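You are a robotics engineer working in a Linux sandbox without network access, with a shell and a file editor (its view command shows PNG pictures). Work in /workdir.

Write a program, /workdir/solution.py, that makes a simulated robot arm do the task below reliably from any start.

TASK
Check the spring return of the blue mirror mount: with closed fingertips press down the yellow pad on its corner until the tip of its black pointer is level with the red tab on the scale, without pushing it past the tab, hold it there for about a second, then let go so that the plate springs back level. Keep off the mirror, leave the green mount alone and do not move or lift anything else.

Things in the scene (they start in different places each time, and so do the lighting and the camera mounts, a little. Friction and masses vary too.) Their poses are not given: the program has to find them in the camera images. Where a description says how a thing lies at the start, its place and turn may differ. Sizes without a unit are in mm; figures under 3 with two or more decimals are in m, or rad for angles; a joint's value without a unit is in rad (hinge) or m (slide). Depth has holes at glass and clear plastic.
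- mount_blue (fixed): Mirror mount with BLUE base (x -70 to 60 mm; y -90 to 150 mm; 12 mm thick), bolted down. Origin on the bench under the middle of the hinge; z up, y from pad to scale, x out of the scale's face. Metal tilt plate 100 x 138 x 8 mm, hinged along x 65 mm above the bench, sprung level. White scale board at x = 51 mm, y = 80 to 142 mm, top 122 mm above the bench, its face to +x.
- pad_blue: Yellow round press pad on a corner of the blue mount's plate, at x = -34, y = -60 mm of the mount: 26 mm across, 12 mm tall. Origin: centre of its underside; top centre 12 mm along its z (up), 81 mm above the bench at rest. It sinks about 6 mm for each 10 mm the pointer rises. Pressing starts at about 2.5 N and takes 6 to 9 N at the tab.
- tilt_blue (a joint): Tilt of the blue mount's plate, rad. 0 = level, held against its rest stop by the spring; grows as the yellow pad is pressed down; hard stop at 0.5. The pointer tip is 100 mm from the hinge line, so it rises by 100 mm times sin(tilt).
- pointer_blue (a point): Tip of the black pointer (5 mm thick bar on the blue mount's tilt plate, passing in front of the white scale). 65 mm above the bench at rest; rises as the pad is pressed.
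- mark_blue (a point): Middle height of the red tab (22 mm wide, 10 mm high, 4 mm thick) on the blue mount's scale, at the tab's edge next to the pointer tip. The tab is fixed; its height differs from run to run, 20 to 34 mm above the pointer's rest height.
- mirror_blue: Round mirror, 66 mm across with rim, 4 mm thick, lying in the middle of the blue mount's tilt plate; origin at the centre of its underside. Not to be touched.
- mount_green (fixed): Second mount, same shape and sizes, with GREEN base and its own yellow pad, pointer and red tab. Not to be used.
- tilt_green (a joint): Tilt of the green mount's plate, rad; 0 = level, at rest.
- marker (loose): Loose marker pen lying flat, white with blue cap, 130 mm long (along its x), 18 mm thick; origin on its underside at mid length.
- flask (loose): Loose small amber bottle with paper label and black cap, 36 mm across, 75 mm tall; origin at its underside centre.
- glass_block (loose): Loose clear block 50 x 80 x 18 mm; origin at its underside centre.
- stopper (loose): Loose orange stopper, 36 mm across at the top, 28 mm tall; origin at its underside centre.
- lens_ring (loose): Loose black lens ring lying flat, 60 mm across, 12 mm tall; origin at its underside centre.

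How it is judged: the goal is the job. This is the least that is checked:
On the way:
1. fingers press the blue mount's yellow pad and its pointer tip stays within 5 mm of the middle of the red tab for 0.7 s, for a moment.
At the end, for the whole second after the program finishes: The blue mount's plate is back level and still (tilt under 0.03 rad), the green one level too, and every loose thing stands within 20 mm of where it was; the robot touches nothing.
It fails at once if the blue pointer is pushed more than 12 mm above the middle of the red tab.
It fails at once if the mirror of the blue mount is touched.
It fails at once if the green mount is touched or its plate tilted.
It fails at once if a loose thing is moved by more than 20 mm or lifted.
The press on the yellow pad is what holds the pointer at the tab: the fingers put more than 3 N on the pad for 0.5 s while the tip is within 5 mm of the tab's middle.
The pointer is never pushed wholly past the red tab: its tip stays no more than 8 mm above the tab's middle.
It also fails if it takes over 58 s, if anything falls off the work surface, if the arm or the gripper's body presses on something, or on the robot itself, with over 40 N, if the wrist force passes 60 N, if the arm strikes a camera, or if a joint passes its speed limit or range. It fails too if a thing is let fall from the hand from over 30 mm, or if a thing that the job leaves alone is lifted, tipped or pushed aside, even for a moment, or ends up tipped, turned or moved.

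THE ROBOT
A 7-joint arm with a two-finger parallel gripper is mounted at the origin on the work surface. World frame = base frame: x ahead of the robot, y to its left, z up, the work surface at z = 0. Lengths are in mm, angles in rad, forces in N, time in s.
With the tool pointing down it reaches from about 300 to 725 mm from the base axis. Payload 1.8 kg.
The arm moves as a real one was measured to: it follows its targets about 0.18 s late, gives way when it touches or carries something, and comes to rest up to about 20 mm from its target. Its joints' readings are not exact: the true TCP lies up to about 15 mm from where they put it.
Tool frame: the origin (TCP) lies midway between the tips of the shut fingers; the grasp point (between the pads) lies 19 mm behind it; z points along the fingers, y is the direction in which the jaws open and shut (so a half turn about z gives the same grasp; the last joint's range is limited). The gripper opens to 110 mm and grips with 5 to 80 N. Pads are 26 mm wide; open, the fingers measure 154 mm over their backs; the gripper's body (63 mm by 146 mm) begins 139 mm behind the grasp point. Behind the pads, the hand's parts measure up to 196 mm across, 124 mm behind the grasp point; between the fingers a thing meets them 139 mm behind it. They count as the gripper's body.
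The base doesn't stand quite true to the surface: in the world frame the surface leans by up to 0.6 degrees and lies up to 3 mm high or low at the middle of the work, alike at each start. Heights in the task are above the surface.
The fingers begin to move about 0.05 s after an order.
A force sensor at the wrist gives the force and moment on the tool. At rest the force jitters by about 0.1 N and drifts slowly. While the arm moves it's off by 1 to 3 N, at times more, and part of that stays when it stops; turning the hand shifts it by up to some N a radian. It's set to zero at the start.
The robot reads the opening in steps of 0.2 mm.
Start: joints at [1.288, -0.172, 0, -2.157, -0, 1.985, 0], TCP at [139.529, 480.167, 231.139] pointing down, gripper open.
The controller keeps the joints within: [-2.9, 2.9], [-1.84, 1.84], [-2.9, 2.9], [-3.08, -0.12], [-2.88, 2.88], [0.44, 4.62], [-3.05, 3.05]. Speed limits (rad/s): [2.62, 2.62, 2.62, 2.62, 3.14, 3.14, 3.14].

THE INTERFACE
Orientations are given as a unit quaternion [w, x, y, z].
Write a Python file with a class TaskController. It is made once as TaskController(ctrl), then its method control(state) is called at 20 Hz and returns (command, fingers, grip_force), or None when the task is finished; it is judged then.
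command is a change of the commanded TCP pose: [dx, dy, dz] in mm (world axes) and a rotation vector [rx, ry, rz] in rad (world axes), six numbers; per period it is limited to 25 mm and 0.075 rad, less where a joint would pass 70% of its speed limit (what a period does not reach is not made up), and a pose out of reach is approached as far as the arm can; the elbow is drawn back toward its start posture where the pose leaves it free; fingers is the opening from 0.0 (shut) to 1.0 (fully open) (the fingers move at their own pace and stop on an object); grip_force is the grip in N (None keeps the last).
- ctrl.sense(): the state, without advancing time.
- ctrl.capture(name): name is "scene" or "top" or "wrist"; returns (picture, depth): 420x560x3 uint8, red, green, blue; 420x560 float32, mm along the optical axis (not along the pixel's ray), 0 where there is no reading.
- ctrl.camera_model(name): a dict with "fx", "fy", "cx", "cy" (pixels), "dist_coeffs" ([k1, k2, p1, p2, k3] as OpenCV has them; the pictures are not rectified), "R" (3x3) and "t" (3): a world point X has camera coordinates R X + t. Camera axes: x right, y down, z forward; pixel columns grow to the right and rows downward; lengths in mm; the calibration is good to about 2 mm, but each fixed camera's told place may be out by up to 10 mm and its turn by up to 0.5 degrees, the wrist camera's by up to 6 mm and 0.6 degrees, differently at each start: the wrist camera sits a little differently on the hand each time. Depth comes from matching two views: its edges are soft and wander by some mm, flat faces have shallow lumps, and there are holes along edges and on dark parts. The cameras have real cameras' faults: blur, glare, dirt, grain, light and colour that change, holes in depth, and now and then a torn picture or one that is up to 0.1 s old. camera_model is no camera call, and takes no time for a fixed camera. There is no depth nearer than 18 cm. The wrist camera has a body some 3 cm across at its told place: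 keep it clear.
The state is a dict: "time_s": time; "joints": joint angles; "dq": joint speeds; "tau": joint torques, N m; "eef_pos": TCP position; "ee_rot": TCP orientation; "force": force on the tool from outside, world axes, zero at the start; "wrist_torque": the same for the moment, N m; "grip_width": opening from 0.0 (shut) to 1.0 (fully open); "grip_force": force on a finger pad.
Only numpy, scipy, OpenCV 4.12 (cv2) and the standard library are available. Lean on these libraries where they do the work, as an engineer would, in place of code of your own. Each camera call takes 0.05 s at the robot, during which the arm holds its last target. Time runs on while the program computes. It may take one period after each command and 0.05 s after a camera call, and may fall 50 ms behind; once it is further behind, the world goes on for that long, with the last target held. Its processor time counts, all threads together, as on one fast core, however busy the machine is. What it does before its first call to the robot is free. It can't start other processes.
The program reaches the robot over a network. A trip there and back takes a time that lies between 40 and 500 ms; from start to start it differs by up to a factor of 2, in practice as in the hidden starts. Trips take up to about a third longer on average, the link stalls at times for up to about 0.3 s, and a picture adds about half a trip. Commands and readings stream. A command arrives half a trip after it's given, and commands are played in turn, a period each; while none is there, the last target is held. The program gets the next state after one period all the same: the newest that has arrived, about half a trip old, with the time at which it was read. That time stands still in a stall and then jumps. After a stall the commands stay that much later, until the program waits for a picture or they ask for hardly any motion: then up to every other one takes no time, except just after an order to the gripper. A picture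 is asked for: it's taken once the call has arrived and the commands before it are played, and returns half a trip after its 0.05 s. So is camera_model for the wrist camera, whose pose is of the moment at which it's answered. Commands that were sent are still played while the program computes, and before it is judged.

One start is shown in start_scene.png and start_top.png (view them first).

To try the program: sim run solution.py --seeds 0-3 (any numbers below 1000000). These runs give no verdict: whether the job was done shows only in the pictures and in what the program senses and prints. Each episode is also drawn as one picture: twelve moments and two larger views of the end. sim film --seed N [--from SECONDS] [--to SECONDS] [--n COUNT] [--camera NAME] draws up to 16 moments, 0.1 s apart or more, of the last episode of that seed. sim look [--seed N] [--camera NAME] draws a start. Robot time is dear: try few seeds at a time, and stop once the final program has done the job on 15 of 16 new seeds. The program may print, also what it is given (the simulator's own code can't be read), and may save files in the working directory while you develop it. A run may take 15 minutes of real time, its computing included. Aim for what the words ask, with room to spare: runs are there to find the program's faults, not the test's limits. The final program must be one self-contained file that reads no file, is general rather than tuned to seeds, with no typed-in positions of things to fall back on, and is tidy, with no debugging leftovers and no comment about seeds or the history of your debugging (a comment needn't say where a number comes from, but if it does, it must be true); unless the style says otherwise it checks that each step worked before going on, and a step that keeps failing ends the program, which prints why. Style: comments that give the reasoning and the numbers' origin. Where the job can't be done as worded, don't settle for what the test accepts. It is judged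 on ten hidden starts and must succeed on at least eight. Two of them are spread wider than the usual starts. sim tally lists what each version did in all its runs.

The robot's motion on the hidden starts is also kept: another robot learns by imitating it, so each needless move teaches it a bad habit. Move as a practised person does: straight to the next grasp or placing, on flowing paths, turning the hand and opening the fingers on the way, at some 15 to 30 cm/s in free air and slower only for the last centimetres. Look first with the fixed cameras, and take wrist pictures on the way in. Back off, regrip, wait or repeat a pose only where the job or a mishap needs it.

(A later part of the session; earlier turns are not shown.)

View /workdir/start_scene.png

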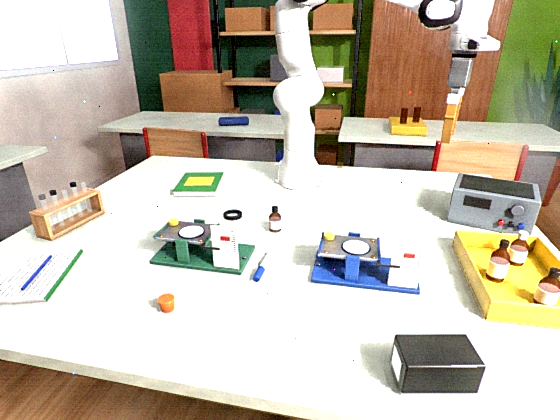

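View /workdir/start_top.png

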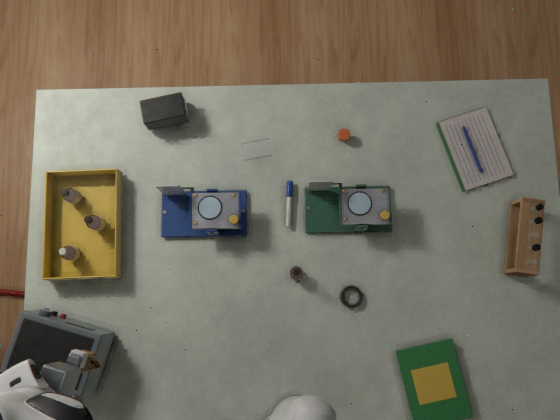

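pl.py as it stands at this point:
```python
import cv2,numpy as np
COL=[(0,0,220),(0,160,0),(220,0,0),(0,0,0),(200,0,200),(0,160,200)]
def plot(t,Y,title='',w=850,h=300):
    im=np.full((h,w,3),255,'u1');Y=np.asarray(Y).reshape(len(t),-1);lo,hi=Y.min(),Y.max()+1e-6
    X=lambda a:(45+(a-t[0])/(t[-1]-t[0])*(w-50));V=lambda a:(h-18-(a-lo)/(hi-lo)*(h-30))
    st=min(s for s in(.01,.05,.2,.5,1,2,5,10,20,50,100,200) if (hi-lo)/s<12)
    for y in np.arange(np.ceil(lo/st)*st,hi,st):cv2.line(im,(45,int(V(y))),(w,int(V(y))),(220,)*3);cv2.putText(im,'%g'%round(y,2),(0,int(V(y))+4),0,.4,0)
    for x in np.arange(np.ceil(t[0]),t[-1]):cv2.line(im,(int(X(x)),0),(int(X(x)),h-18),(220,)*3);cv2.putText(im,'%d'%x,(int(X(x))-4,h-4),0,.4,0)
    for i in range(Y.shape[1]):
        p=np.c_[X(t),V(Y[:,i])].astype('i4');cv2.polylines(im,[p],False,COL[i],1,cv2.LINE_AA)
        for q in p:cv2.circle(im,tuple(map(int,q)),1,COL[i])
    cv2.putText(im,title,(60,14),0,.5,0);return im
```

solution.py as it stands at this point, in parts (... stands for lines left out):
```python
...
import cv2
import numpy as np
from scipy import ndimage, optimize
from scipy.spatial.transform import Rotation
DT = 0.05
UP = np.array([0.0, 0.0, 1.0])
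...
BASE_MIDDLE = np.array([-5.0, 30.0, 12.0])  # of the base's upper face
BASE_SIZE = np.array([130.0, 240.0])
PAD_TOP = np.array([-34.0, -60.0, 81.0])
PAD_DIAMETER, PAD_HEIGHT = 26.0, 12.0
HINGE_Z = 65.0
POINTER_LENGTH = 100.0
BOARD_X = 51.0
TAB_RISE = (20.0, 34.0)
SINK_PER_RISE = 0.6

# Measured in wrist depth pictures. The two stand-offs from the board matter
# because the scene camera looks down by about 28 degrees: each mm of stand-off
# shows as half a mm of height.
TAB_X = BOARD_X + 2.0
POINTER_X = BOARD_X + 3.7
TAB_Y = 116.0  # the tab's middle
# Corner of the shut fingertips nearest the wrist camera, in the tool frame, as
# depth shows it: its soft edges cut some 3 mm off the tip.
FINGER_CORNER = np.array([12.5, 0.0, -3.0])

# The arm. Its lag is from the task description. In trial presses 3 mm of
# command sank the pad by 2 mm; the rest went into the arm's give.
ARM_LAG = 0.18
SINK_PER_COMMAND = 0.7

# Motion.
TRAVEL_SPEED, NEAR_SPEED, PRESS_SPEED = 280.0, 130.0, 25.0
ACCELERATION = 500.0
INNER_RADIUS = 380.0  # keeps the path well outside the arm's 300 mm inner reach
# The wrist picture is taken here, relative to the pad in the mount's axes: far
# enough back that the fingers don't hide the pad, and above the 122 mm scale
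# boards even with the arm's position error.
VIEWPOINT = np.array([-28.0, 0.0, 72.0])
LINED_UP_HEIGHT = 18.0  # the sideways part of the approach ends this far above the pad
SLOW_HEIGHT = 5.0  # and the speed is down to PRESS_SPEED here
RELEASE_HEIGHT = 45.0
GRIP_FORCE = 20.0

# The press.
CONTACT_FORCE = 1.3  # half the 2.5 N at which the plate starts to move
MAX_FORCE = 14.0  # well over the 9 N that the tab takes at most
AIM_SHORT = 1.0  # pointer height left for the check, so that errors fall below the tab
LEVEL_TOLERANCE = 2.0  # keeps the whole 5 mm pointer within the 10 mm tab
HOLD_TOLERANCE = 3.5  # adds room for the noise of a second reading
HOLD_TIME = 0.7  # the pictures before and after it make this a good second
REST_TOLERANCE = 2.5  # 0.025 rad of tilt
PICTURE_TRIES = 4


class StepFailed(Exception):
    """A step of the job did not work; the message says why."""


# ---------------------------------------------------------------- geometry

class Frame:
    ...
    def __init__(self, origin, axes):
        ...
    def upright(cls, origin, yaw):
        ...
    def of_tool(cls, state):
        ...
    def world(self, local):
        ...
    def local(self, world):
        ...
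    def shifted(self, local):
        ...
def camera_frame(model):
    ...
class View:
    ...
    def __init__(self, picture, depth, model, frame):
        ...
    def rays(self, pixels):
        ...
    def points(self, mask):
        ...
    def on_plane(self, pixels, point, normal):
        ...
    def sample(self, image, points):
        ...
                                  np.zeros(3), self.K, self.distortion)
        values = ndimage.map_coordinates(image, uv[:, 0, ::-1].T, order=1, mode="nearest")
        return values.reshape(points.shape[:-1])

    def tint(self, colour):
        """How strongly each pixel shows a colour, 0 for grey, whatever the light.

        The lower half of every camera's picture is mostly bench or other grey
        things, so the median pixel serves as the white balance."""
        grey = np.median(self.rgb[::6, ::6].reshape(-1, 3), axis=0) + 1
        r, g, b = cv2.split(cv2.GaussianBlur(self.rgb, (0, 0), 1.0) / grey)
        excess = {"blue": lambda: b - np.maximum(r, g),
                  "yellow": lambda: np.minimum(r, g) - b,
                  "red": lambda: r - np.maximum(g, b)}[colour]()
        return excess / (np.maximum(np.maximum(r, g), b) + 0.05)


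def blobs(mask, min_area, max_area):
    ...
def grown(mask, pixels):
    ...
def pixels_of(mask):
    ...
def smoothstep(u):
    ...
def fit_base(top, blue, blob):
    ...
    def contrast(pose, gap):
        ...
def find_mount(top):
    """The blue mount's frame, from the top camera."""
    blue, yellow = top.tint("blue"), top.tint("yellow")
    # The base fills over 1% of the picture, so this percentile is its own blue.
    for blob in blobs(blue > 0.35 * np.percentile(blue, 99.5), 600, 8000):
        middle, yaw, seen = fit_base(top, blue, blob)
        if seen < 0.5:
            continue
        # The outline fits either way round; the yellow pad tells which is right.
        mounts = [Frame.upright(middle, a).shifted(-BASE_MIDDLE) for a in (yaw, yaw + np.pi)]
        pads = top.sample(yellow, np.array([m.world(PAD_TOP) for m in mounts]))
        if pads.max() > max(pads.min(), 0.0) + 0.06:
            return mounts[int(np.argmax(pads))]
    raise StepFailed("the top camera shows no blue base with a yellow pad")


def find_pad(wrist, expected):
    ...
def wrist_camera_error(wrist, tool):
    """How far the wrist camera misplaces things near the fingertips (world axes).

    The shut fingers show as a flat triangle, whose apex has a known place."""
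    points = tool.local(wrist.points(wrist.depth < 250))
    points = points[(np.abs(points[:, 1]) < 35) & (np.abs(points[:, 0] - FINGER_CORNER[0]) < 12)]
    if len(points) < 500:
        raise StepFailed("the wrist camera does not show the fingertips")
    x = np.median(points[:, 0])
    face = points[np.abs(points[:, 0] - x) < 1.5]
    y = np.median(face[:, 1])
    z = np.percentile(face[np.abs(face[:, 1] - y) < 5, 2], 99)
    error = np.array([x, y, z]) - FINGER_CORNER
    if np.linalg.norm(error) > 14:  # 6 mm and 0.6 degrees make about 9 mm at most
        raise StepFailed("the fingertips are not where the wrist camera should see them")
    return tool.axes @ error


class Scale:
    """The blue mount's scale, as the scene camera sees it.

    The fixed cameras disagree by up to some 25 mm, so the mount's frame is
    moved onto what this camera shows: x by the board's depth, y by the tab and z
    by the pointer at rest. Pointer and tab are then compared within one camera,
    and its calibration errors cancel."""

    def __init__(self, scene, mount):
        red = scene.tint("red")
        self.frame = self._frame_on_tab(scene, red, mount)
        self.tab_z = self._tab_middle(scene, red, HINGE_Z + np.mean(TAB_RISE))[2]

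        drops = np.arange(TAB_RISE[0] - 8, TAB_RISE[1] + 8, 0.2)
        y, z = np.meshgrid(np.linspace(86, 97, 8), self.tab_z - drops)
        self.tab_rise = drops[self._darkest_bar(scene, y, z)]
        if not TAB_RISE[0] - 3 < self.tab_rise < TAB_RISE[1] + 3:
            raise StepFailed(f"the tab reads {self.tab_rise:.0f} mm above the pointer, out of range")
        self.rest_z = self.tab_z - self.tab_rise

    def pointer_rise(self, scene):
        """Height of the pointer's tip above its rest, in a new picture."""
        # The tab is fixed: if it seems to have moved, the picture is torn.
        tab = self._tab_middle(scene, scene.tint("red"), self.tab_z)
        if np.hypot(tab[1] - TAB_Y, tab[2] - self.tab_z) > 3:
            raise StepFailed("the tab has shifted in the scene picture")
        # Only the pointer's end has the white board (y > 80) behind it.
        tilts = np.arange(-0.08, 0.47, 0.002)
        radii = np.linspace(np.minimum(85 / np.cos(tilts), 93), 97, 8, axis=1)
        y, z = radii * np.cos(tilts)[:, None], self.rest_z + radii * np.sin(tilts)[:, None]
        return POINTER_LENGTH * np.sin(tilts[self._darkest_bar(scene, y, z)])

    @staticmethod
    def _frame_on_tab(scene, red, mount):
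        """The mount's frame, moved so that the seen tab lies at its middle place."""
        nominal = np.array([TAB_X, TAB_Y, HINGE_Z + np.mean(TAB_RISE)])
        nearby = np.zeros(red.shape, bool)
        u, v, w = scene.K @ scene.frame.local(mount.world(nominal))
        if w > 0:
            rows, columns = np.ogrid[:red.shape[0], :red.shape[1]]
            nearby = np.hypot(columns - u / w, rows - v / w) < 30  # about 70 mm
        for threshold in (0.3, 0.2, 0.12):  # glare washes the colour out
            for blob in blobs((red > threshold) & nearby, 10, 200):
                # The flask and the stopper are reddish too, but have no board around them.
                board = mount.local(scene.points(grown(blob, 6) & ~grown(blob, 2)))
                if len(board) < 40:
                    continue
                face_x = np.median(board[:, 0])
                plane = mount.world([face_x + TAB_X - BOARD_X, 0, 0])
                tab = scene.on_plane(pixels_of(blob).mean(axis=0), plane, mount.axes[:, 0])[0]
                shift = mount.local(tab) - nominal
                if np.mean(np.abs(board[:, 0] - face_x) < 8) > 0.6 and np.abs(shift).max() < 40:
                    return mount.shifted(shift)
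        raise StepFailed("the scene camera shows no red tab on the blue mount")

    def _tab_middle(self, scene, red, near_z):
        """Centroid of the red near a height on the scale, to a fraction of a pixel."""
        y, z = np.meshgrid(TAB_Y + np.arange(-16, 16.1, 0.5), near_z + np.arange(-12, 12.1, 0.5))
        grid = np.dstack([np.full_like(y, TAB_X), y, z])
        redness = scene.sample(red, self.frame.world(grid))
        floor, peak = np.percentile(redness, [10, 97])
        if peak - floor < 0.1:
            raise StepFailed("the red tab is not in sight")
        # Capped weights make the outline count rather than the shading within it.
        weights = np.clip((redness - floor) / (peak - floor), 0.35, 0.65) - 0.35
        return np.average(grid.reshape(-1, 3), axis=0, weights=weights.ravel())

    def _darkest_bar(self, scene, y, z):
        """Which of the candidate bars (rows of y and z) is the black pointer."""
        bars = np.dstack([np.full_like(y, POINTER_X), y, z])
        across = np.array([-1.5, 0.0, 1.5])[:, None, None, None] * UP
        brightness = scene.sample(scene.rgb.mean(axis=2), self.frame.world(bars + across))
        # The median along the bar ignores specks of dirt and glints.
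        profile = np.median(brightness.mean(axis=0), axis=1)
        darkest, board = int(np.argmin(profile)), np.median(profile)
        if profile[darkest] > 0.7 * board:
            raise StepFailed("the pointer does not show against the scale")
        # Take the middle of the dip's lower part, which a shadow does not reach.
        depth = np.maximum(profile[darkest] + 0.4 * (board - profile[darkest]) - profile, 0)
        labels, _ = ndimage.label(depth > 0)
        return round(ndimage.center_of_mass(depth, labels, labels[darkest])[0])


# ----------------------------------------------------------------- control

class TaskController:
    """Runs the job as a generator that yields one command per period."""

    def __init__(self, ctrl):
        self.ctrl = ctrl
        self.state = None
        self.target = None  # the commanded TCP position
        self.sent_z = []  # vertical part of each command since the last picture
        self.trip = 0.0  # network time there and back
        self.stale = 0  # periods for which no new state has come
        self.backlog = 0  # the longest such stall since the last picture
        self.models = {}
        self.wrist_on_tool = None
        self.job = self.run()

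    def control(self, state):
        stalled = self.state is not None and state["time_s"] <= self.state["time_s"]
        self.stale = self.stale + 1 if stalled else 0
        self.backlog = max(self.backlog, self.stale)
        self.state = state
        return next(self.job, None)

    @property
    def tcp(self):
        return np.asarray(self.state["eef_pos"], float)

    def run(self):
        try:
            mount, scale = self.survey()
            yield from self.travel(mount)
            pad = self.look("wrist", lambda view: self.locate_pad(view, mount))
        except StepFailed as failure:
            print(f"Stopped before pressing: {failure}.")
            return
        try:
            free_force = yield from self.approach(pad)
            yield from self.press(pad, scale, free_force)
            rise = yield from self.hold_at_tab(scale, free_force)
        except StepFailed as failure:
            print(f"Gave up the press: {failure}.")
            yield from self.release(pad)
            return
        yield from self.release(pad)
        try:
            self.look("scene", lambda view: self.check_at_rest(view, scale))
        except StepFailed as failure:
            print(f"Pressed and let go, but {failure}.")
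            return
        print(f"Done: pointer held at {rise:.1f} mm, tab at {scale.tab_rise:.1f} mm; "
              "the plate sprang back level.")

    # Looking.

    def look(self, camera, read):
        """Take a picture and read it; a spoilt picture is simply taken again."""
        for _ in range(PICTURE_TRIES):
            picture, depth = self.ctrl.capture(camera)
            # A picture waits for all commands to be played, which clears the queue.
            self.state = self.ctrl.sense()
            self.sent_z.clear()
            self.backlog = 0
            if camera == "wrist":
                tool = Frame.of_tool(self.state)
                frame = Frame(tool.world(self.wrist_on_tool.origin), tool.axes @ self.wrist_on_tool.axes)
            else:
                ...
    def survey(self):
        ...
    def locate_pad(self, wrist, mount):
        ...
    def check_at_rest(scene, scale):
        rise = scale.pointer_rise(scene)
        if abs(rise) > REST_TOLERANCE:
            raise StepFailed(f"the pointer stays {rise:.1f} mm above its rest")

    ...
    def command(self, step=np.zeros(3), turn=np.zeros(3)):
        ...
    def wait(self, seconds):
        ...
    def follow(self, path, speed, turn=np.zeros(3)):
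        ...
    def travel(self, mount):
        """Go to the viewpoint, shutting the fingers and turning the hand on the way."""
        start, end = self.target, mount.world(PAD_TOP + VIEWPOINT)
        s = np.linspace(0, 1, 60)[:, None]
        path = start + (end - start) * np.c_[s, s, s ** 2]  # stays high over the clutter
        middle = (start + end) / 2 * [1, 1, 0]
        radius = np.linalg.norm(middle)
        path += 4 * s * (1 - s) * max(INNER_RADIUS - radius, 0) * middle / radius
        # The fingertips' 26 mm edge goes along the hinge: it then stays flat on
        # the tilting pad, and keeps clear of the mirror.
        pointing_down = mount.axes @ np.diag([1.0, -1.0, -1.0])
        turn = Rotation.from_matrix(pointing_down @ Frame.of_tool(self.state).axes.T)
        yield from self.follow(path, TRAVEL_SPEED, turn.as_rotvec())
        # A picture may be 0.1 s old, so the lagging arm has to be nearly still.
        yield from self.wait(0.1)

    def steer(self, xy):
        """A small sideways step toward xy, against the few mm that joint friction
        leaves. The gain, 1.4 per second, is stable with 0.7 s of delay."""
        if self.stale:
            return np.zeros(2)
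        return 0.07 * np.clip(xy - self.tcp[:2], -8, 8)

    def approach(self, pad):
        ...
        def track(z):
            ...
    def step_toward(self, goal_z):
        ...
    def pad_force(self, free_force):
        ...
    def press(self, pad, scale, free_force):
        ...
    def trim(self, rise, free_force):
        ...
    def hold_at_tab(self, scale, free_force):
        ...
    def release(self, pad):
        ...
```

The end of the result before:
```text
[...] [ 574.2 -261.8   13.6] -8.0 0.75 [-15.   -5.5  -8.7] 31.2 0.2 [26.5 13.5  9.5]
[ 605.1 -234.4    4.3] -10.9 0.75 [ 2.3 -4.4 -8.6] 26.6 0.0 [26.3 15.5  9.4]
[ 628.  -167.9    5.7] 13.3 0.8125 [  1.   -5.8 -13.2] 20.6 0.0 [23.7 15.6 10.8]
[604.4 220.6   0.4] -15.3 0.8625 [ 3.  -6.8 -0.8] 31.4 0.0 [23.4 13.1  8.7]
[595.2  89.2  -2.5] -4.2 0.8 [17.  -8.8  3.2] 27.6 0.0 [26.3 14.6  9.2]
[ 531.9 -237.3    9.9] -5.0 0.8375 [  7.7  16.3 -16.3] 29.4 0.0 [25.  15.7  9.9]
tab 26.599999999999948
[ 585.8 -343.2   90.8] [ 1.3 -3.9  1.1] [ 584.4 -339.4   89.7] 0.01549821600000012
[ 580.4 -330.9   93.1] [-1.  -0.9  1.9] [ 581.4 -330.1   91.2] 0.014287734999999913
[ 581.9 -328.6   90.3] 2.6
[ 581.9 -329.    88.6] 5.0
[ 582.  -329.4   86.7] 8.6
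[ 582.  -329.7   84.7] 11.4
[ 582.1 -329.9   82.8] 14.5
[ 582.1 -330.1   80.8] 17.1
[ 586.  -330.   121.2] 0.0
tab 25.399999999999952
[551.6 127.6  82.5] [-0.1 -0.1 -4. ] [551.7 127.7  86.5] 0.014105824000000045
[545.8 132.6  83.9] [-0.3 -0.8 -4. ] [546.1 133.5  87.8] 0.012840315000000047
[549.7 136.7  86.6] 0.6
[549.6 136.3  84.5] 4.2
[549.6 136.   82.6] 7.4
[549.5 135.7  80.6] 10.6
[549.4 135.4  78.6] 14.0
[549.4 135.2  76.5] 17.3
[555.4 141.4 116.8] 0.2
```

```bash
cd /workdir; python3 - <<'E'
s=open('solution.py').read()
a=s.index("# Measured in wrist depth pictures. The two");b=s.index("TAB_Y = 116.0")
s=s[:a]+'''# Measured in wrist depth pictures. The pointer's middle and the tab's red face
# both stand about 4 mm off the board. That matters because the scene camera
# looks down by some 28 degrees: a mm of stand-off shows as half a mm of height.
MARKS_X = BOARD_X + 4.0
'''+s[b:]
s=s.replace("TAB_X","MARKS_X").replace("POINTER_X","MARKS_X").replace("seen < 0.5","seen < 0.4")
s=s.replace('''The lower half of every camera's picture is mostly bench or other grey
        things, so the median pixel serves as the white balance."""''','''The grey bench fills much of every camera's picture, so the median pixel
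        serves as the white balance."""''')
open('solution.py','w').write(s)
E
cat > devtail.py <<'E'

import pickle,time
_T=TaskController
class Spy:
    def __init__(s,c,o):s.c=c;s.o=o
    def sense(s):return s.c.sense()
    def camera_model(s,n):return s.c.camera_model(n)
    def capture(s,n):
        a=s.c.capture(n);s.o.pics.append((n,a,s.c.sense()));return a
class TaskController(_T):
    def __init__(s,c):
        s.pics=[];s.log=[];s.raw=c;s.info={};super().__init__(Spy(c,s))
    def survey(s):
        m,sc=super().survey();s.m=m;s.info['mount']=(m.origin,m.axes);print('mount',m.origin.round(),'tab',round(sc.tab_rise,1),'trip',round(s.trip,2));return m,sc
    def look(s,cam,read):
        def rd(v):
            try:r=read(v)
            except StepFailed as e:print('  RETAKE',cam,e);raise
            if isinstance(r,float):print('  t',round(s.state['time_s'],2),'rise',round(r,1),'F',s.state['force'].round(1),'tcp-pad',s.m.axes.T.dot(s.tcp-s.info['pad']).round(1))
            if isinstance(r,np.ndarray):s.info['pad']=r;print('  t',round(s.state['time_s'],2),'pad-top',(r-s.m.world(PAD_TOP)).round(1))
            return r
        return super().look(cam,rd)
    def control(s,st):
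        r=super().control(st);s.log.append((st,s.target.copy()))
        if r is None:
            print('  end t',round(s.state['time_s'],2))
            pickle.dump((s.log,s.pics,s.models,s.info,(s.wrist_on_tool.origin,s.wrist_on_tool.axes)),open('d/r_%d.pkl'%(time.time()*1e6),'wb'))
        return r
E
cat solution.py devtail.py > dev.py; sim run dev.py --seeds 0-3
cat > t6.py <<'E'
import numpy as np,cv2,sys
from pl import plot
import pickle,glob
fs=sorted(glob.glob('d/r_*'))[-int(sys.argv[1]):];rows=[]
for f in fs:
    log,pics,models,info,_=pickle.load(open(f,'rb'))
    t=np.array([l[0]['time_s'] for l in log]);P=np.array([l[0]['eef_pos'] for l in log]);C=np.array([l[1] for l in log]);F=np.array([l[0]['force'] for l in log])
    tw=[p[2]['time_s'] for p in pics if p[0]=='wrist'][0];k=t>tw-.5
    u=np.r_[True,np.diff(t)>0];v=np.linalg.norm(np.gradient(P[u],t[u],axis=0),axis=1)
    rows.append(np.hstack([plot(t[u],v,'speed',560),plot(t[k],np.clip((P[k]-info['pad'])@info['mount'][1],-40,80),'tcp-pad',600),plot(t[k],F[k],'F',560)]))
cv2.imwrite('z.png',np.vstack(rows))
E
python3 t6.py 4
```

View /workdir/z.png

```text
seed 0: ran (10.11 s)
  peaks (forces smoothed over 0.04 s; joint_speed as a share of its limit): {'wrist_N': 6.93, 'joint_speed': 0.19}
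  printed:
    mount [529. 296.   1.] tab 20.4 trip 0.15
      t 3.43 pad-top [ 5.8 -5.7  6. ]
      t 6.38 rise 19.9 F [-1.8 -2.6  6. ] tcp-pad [  0.5   0.1 -14.3]
      t 7.47 rise 20.7 F [-1.6 -3.   6. ] tcp-pad [  0.5   0.1 -14.4]
    Done: pointer held at 20.7 mm, tab at 20.4 mm; the plate sprang back level.
      end t 8.72
seed 1: ran (13.32 s)
  peaks (forces smoothed over 0.04 s; joint_speed as a share of its limit): {'wrist_N': 7.02, 'joint_speed': 0.22}
  printed:
    mount [ 460. -140.   -1.] tab 28.4 trip 0.19
      t 4.97 pad-top [  9.6 -24.8  11.1]
      t 8.13 rise 25.9 F [-2.7 -0.5  5.9] tcp-pad [ -0.4  -5.7 -18.5]
      t 9.39 rise 28.4 F [-3.1 -0.8  6.4] tcp-pad [ -0.3  -5.6 -20.2]
      t 10.47 rise 28.6 F [-3.2 -1.1  6.4] tcp-pad [ -0.3  -5.6 -20.3]
    Done: pointer held at 28.6 mm, tab at 28.4 mm; the plate sprang back level.
      end t 11.92
seed 2: ran (10.38 s)
  peaks (forces smoothed over 0.04 s; joint_speed as a share of its limit): {'wrist_N': 6.47, 'joint_speed': 0.2}
  printed:
    mount [446. 258.   6.] tab 22.4 trip 0.18
      t 3.4 pad-top [ 0.4 -7.8 -0. ]
      t 6.62 rise 24.0 F [-1.4 -2.6  6. ] tcp-pad [  1.5  -2.6 -17.5]
      t 7.68 rise 23.8 F [-1.4 -2.6  5.9] tcp-pad [  1.5  -2.6 -17.4]
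    Done: pointer held at 23.8 mm, tab at 22.4 mm; the plate sprang back level.
      end t 8.97
seed 3: ran (12.95 s)
  peaks (forces smoothed over 0.04 s; joint_speed as a share of its limit): {'wrist_N': 7.39, 'joint_speed': 0.28}
  printed:
    mount [ 615. -268.   11.] tab 27.6 trip 0.12
      t 5.05 pad-top [-1.4  0.5 -0.7]
      t 8.23 rise 24.7 F [-2.5  0.5  6. ] tcp-pad [ -0.8  -1.6 -15.8]
      t 9.4 rise 27.8 F [-2.7  0.6  6.6] tcp-pad [ -0.7  -1.7 -17.5]
      t 10.34 rise 28.2 F [-2.8  0.6  6.5] tcp-pad [ -0.7  -1.7 -18. ]
    Done: pointer held at 28.2 mm, tab at 27.6 mm; the plate sprang back level.
      end t 11.58
seed 0 drawn, picture: /workdir/pics/film_25_0.png
seed 1 drawn, picture: /workdir/pics/film_25_1.png
seed 2 drawn, picture: /workdir/pics/film_25_2.png
seed 3 drawn, picture: /workdir/pics/film_25_3.png
4 run
```

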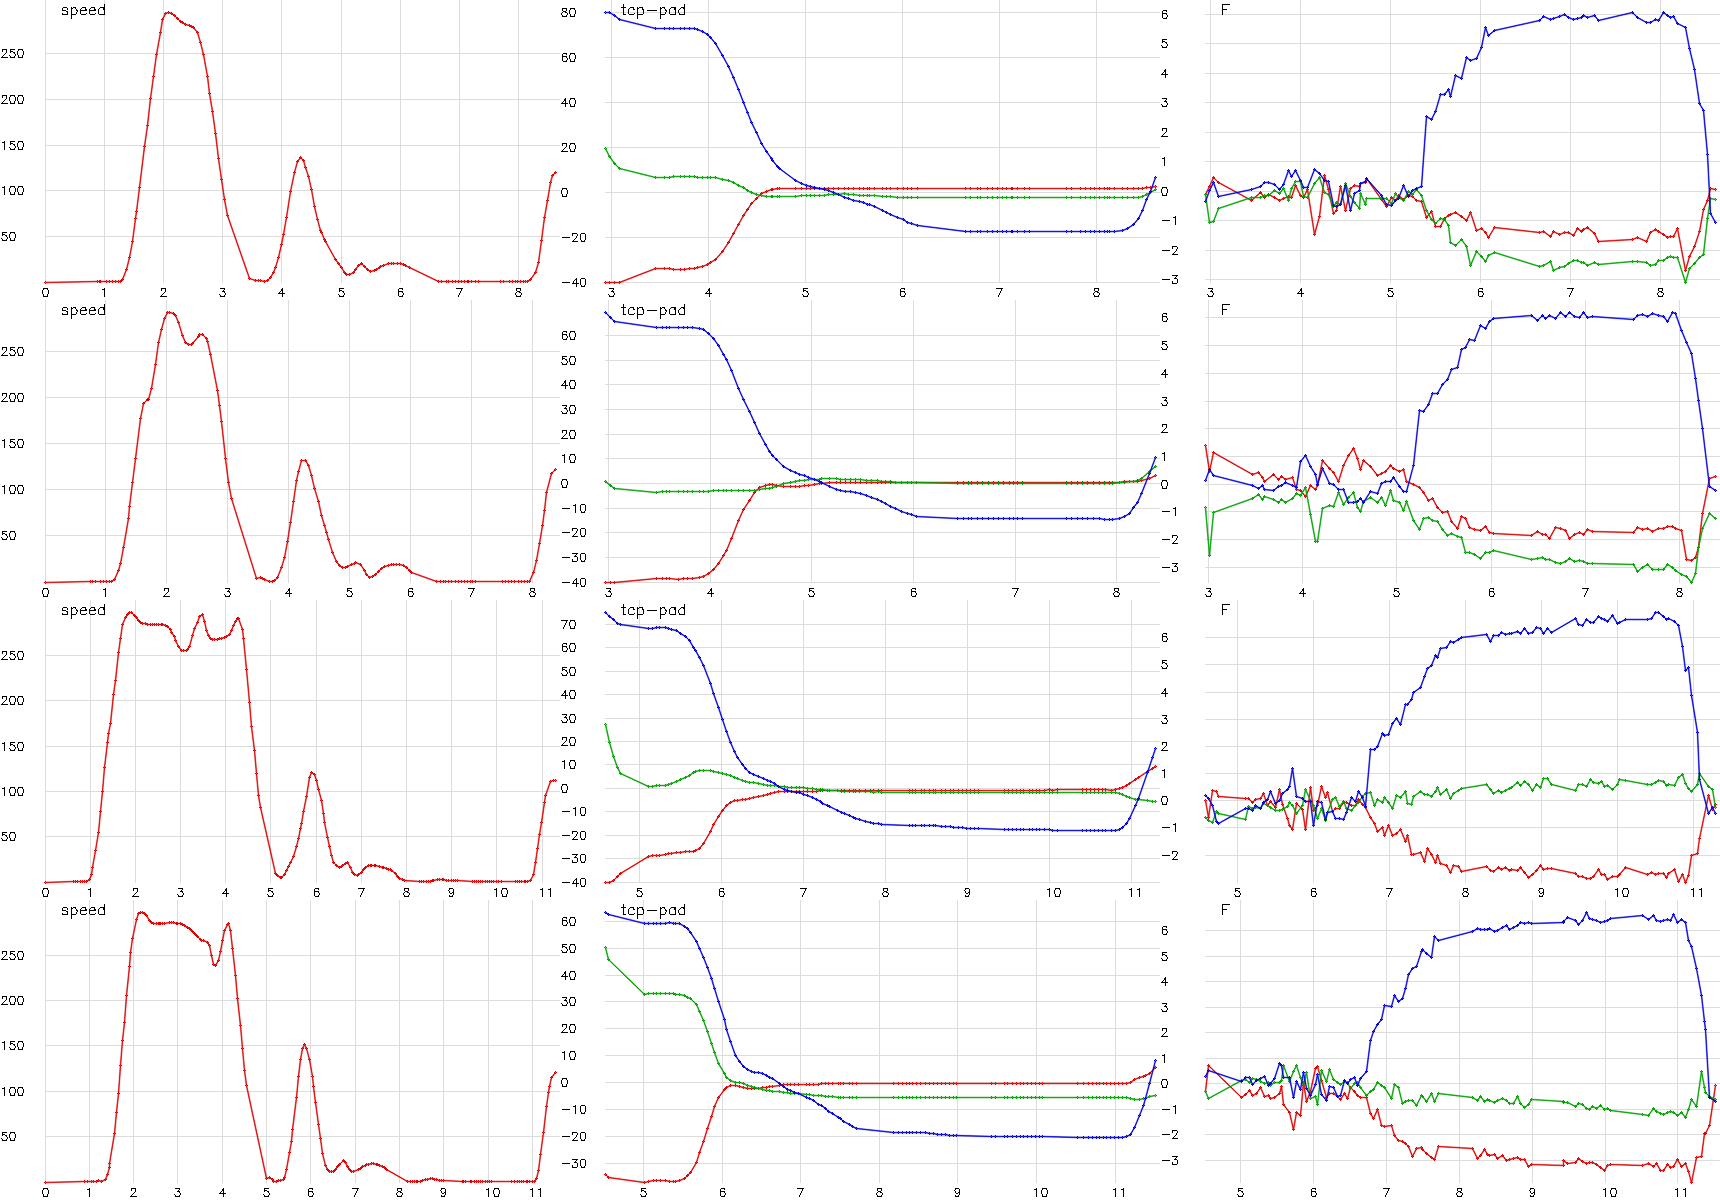

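```bash
cd /workdir; sim film --seed 1 --from 4.3 --to 12.3 --n 12 --camera wrist; cp $(ls -t pics/*|head -1) z.png; cat > t7.py <<'E'
import numpy as np,sys,pickle,glob
np.set_printoptions(precision=1,suppress=True,linewidth=200)
for f in sorted(glob.glob('d/r_*'))[-int(sys.argv[1]):]:
    log,pics,models,info,_=pickle.load(open(f,'rb'))
    t=np.array([l[0]['time_s'] for l in log]);P=np.array([l[0]['eef_pos'] for l in log]);C=np.array([l[1] for l in log])
    ts=[p[2]['time_s'] for p in pics if p[0]=='scene'][1];i=np.searchsorted(t,ts)
    print('dt',np.diff(t)[i-26:i]*100);print('cmd',np.diff(C[:,2])[i-26:i]);print('mv ',np.diff(P[:,2])[i-26:i]);print()
E
python3 t7.py 4
```

View /workdir/z.png

```text
picture: /workdir/pics/part_0_1.png
dt [ 5.8  5.   5.   3.3  5.   5.8  4.2  5.   5.   5.8  5.   5.   5.8  4.2  4.2  2.5  5.   7.5  5.   4.2  6.7  5.8  5.   3.3  6.7 49.2]
cmd [-1.2 -1.2 -1.2 -1.2 -1.2 -1.2 -1.2 -1.2 -1.2 -1.2 -1.2 -1.2 -1.1 -1.  -0.8 -0.8 -0.6 -0.3 -0.2 -0.1  0.   0.   0.   0.   0.   0. ]
mv  [-1.3 -0.9 -0.6 -0.3 -0.3 -0.5 -0.5 -0.8 -1.  -1.2 -0.8 -0.6 -0.7 -0.5 -0.6 -0.4 -0.8 -1.4 -1.  -0.8 -1.4 -1.2 -1.  -0.6 -1.1 -2.4]

dt [ 5.   4.2  5.   3.3  5.8  5.   2.5  7.5  6.7  4.2  5.   5.   5.   5.   5.   5.   5.8  4.2  4.2  5.   5.   5.8  5.8  4.2  4.2 40.8]
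cmd [-1.2 -1.2 -1.2 -1.2 -1.2 -1.2 -1.2 -1.2 -1.  -1.2 -1.2 -1.2 -1.2 -1.2 -1.  -0.8 -0.5 -0.4 -0.3 -0.2 -0.2 -0.   0.   0.   0.   0. ]
mv  [-0.9 -0.7 -0.7 -0.5 -1.  -0.9 -0.5 -1.6 -1.1 -0.4 -0.3 -0.2 -0.3 -0.5 -0.7 -0.8 -1.  -0.7 -0.8 -0.9 -0.9 -1.1 -1.  -0.6 -0.5 -1. ]

dt [ 6.7  4.2  5.   5.8  3.3  5.   5.   5.8  5.   5.8  2.5  5.8  2.5  9.2  5.   4.2  5.8  5.   2.5  4.2  7.5  5.8  4.2  5.8  4.2 33.3]
cmd [-1.2 -1.2 -1.2 -1.2 -1.2 -1.2 -1.2 -1.2 -1.2 -1.2 -1.2 -1.1 -1.  -0.5 -0.4 -0.4 -0.3 -0.2 -0.3 -0.3 -0.   0.   0.   0.  -0.6 -0.4]
mv  [-1.4 -0.5 -0.4 -0.4 -0.3 -0.5 -0.6 -0.9 -0.8 -1.1 -0.5 -1.1 -0.5 -1.6 -0.8 -0.7 -0.9 -0.7 -0.3 -0.6 -0.8 -0.5 -0.2 -0.2 -0.1 -0.6]

dt [ 5.   5.   5.   3.3  8.3  5.   5.   5.   5.   0.   4.2 10.   4.2  5.   6.7  3.3  5.   5.   5.   6.7  2.5  5.   6.7  4.2  5.  47.5]
cmd [-1.2 -1.2 -1.2 -1.2 -1.2 -1.2 -1.2 -1.2 -1.2 -1.2 -1.2 -1.2 -1.2 -1.2 -0.8 -0.7 -0.5 -0.3 -0.2 -0.  -0.1 -0.1  0.   0.  -0.5 -0.4]
mv  [-0.4 -0.5 -0.7 -0.6 -1.8 -1.2 -0.9 -0.7 -0.6  0.  -0.5 -1.2 -0.6 -0.8 -1.2 -0.6 -1.  -1.  -1.  -1.3 -0.5 -1.  -1.2 -0.7 -0.7 -1.5]
```

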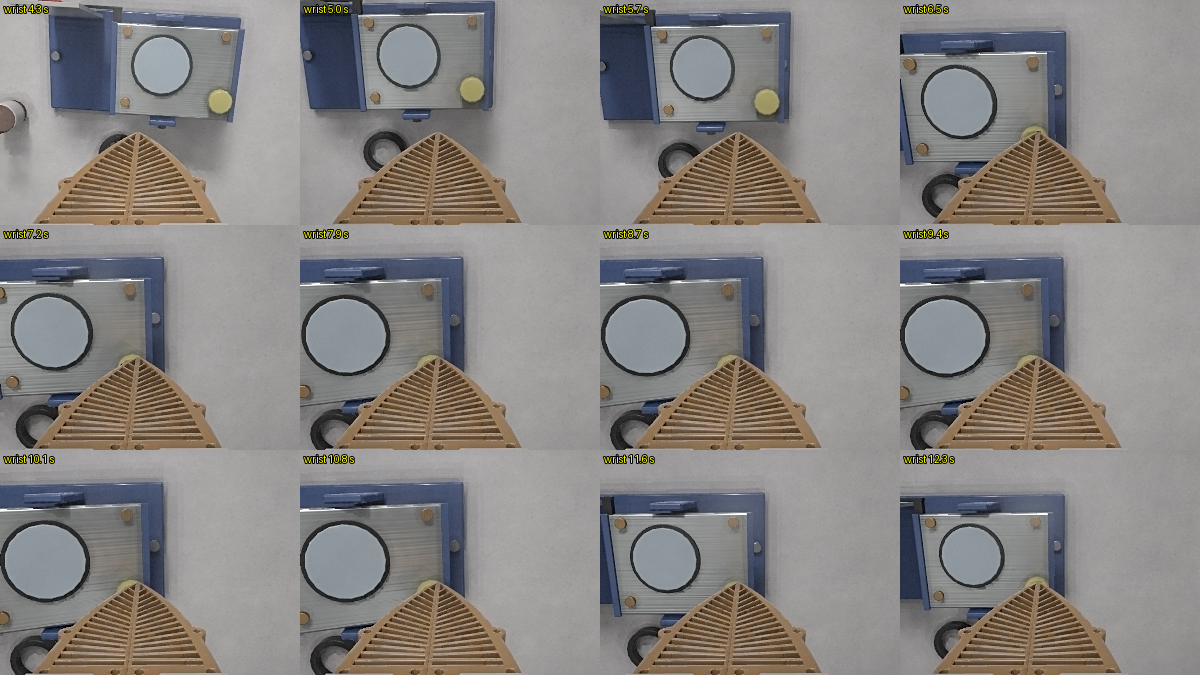

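```bash
cd /workdir; python3 - <<'E'
s=open('solution.py').read()
a=s.index("    def run(self):");b=s.index("    # Looking.")
s=s[:a]+'''    def run(self):
        try:
            mount, scale = self.survey()
            yield from self.travel(mount)
            rise = yield from self.press_and_release(mount, scale)
            self.look("scene", lambda view: self.check_at_rest(view, scale))
        except StepFailed as failure:
            print(f"Stopped: {failure}.")
        else:
            print(f"Done: pointer held at {rise:.1f} mm, tab at {scale.tab_rise:.1f} mm; "
                  "the plate sprang back level.")

    def press_and_release(self, mount, scale):
        """Work the pad from the viewpoint; returns the height at which the pointer
        was held. The hand ends up clear of the pad, whatever happens."""
        viewpoint = self.target
        for tries_left in reversed(range(PRESS_TRIES)):
            pad = self.look("wrist", lambda view: self.locate_pad(view, mount))
            try:
                free_force = yield from self.approach(pad)
                yield from self.press(pad, scale, free_force)
                rise = yield from self.hold_at_tab(scale, free_force)
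            except StepFailed as failure:
                yield from self.release(pad)
                if not tries_left:
                    raise
                print(f"Trying again: {failure}.")
                yield from self.follow(np.array([self.target, viewpoint]), NEAR_SPEED)
                yield from self.wait(SETTLE_TIME)
            else:
                yield from self.release(pad)
                return rise

'''+s[b:]
s=s.replace("PICTURE_TRIES = 4\n","PICTURE_TRIES = 4\nPRESS_TRIES = 2\n")
s=s.replace('''        # A picture may be 0.1 s old, so the lagging arm has to be nearly still.
        yield from self.wait(0.1)''','''        yield from self.wait(SETTLE_TIME)''')
s=s.replace("RELEASE_HEIGHT = 45.0\n","RELEASE_HEIGHT = 45.0\nSETTLE_TIME = 0.1  # a picture may be this old, so the arm must be nearly still before one\n")
s=s.replace('''# The arm. Its lag is from the task description. In trial presses 3 mm of
# command sank the pad by 2 mm; the rest went into the arm's give.
ARM_LAG = 0.18''','''# The arm. A command shows in the readings after a network trip, the arm's stated
# 0.18 s, and about two periods of queueing and sampling. In trial presses 3 mm of
# command sank the pad by 2 mm; the rest went into the arm's give.
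ARM_LAG = 0.18 + 2 * DT''')
s=s.replace('''The gain, 1.4 per second, is stable with 0.7 s of delay."""''','''The gain is low, 0.8 per second, as the readings are half a second late."""''').replace("0.07 * np.clip","0.04 * np.clip")
s=s.replace('''f"the pointer stays {rise:.1f} mm above its rest"''','''f"the plate has not sprung back: its pointer stays {rise:.1f} mm up"''')
open('solution.py','w').write(s)
E
cat solution.py devtail.py > dev.py; sim run dev.py --seeds 20-27 | grep -v -e drawn -e printed; python3 t6.py 8
```

View /workdir/z.png

```text
seed 20: ran (14.87 s)
  peaks (forces smoothed over 0.04 s; joint_speed as a share of its limit): {'wrist_N': 6.8, 'joint_speed': 0.26}
    mount [ 513. -381.   16.] tab 24.8 trip 0.11
      t 5.43 pad-top [-1.6 -4.  -3.5]
      t 10.11 rise 22.6 F [-1.   1.2  6.2] tcp-pad [ -0.    1.1 -14.3]
      t 11.32 rise 24.5 F [-1.3  0.9  6.6] tcp-pad [  0.    1.  -15.4]
      t 12.3 rise 24.7 F [-1.4  1.   6.5] tcp-pad [  0.    1.  -15.6]
    Done: pointer held at 24.7 mm, tab at 24.8 mm; the plate sprang back level.
      end t 13.51
seed 21: ran (12.48 s)
  peaks (forces smoothed over 0.04 s; joint_speed as a share of its limit): {'wrist_N': 7.86, 'joint_speed': 0.19}
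    mount [490. 279.  13.] tab 29.2 trip 0.19
      t 3.57 pad-top [  3.1 -16.5  -4.9]
      t 7.12 rise 23.8 F [-1.4 -1.7  6.4] tcp-pad [  2.7  -0.1 -18.8]
      t 8.32 rise 29.2 F [-1.6 -1.9  7.2] tcp-pad [  2.7   0.  -22.1]
      t 9.43 rise 29.2 F [-1.5 -2.   7.2] tcp-pad [  2.7   0.  -22.1]
    Done: pointer held at 29.2 mm, tab at 29.2 mm; the plate sprang back level.
      end t 11.07
seed 22: ran (13.72 s)
  peaks (forces smoothed over 0.04 s; joint_speed as a share of its limit): {'wrist_N': 6.37, 'joint_speed': 0.21}
    mount [ 543. -159.   10.] tab 21.2 trip 0.14
      t 5.03 pad-top [ 7.4 -7.  -0.1]
      t 9.07 rise 17.9 F [-2.9 -1.   5.2] tcp-pad [  1.2  -2.6 -12.7]
      t 10.06 rise 20.3 F [-2.9 -1.   5.6] tcp-pad [  1.2  -2.8 -14.7]
      t 11.1 rise 20.7 F [-3.1 -0.9  5.9] tcp-pad [  1.2  -2.8 -14.9]
    Done: pointer held at 20.7 mm, tab at 21.2 mm; the plate sprang back level.
      end t 12.32
seed 23: ran (11.78 s)
  peaks (forces smoothed over 0.04 s; joint_speed as a share of its limit): {'wrist_N': 7.66, 'joint_speed': 0.17}
    mount [580. 189.   1.] tab 25.2 trip 0.12
      t 3.62 pad-top [9.2 0.8 6.9]
      t 7.34 rise 22.2 F [-2.5 -3.6  6.1] tcp-pad [  1.   -0.4 -15.8]
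      t 8.21 rise 24.4 F [-2.8 -3.8  6.6] tcp-pad [  0.9  -0.4 -17.6]
      t 9.18 rise 23.8 F [-2.5 -3.7  6.6] tcp-pad [  1.   -0.4 -17.7]
    Done: pointer held at 23.8 mm, tab at 25.2 mm; the plate sprang back level.
      end t 10.4
seed 24: ran (12.96 s)
  peaks (forces smoothed over 0.04 s; joint_speed as a share of its limit): {'wrist_N': 6.61, 'joint_speed': 0.22}
    mount [ 472. -154.    0.] tab 26.2 trip 0.13
      t 4.6 pad-top [ 11.5 -23.   10.4]
      t 8.47 rise 22.8 F [-2.2 -0.   5.6] tcp-pad [  0.9  -4.5 -16.7]
      t 9.37 rise 25.1 F [-2.4 -0.3  6.2] tcp-pad [  1.   -4.6 -18.7]
      t 10.32 rise 25.1 F [-2.6 -0.6  6.1] tcp-pad [  1.   -4.6 -18.8]
    Done: pointer held at 25.1 mm, tab at 26.2 mm; the plate sprang back level.
      end t 11.59
seed 25: ran (12.04 s)
  peaks (forces smoothed over 0.04 s; joint_speed as a share of its limit): {'wrist_N': 7.91, 'joint_speed': 0.21}
    mount [521. 112.  -9.] tab 33.4 trip 0.1
      t 3.62 pad-top [17.4 -5.4 17.5]
      t 7.47 rise 29.4 F [-2.4 -1.2  7. ] tcp-pad [  2.1  -1.7 -21. ]
      t 8.28 rise 32.4 F [-2.5 -1.2  7.7] tcp-pad [  2.2  -1.6 -23.4]
      t 9.42 rise 32.4 F [-2.6 -1.2  7.6] tcp-pad [  2.2  -1.6 -23.4]
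    Done: pointer held at 32.4 mm, tab at 33.4 mm; the plate sprang back level.
      end t 10.68
seed 26: ran (12.93 s)
  peaks (forces smoothed over 0.04 s; joint_speed as a share of its limit): {'wrist_N': 7.72, 'joint_speed': 0.19}
    mount [587. 206.  -3.] tab 25.8 trip 0.15
      t 3.93 pad-top [19.5 -8.7 10.9]
      t 7.62 rise 22.6 F [-2.4 -3.   6.6] tcp-pad [  1.   -0.  -15.8]
      t 9.14 rise 25.7 F [-2.5 -2.9  6.9] tcp-pad [  1.   -0.1 -17.5]
      t 10.22 rise 25.9 F [-2.3 -2.9  6.6] tcp-pad [  1.   -0.1 -17.7]
    Done: pointer held at 25.9 mm, tab at 25.8 mm; the plate sprang back level.
      end t 11.52
seed 27: ran (13.17 s)
  peaks (forces smoothed over 0.04 s; joint_speed as a share of its limit): {'wrist_N': 6.29, 'joint_speed': 0.27}
    mount [ 600. -295.    9.] tab 22.8 trip 0.17
      t 5.48 pad-top [-7.3 -2.7  3.6]
      t 9.42 rise 21.2 F [-2.2  0.7  5.8] tcp-pad [ -1.4   1.7 -14.8]
      t 10.49 rise 21.0 F [-2.4  0.7  6. ] tcp-pad [ -1.4   1.6 -15.4]
    Done: pointer held at 21.0 mm, tab at 22.8 mm; the plate sprang back level.
      end t 11.78
8 run
```

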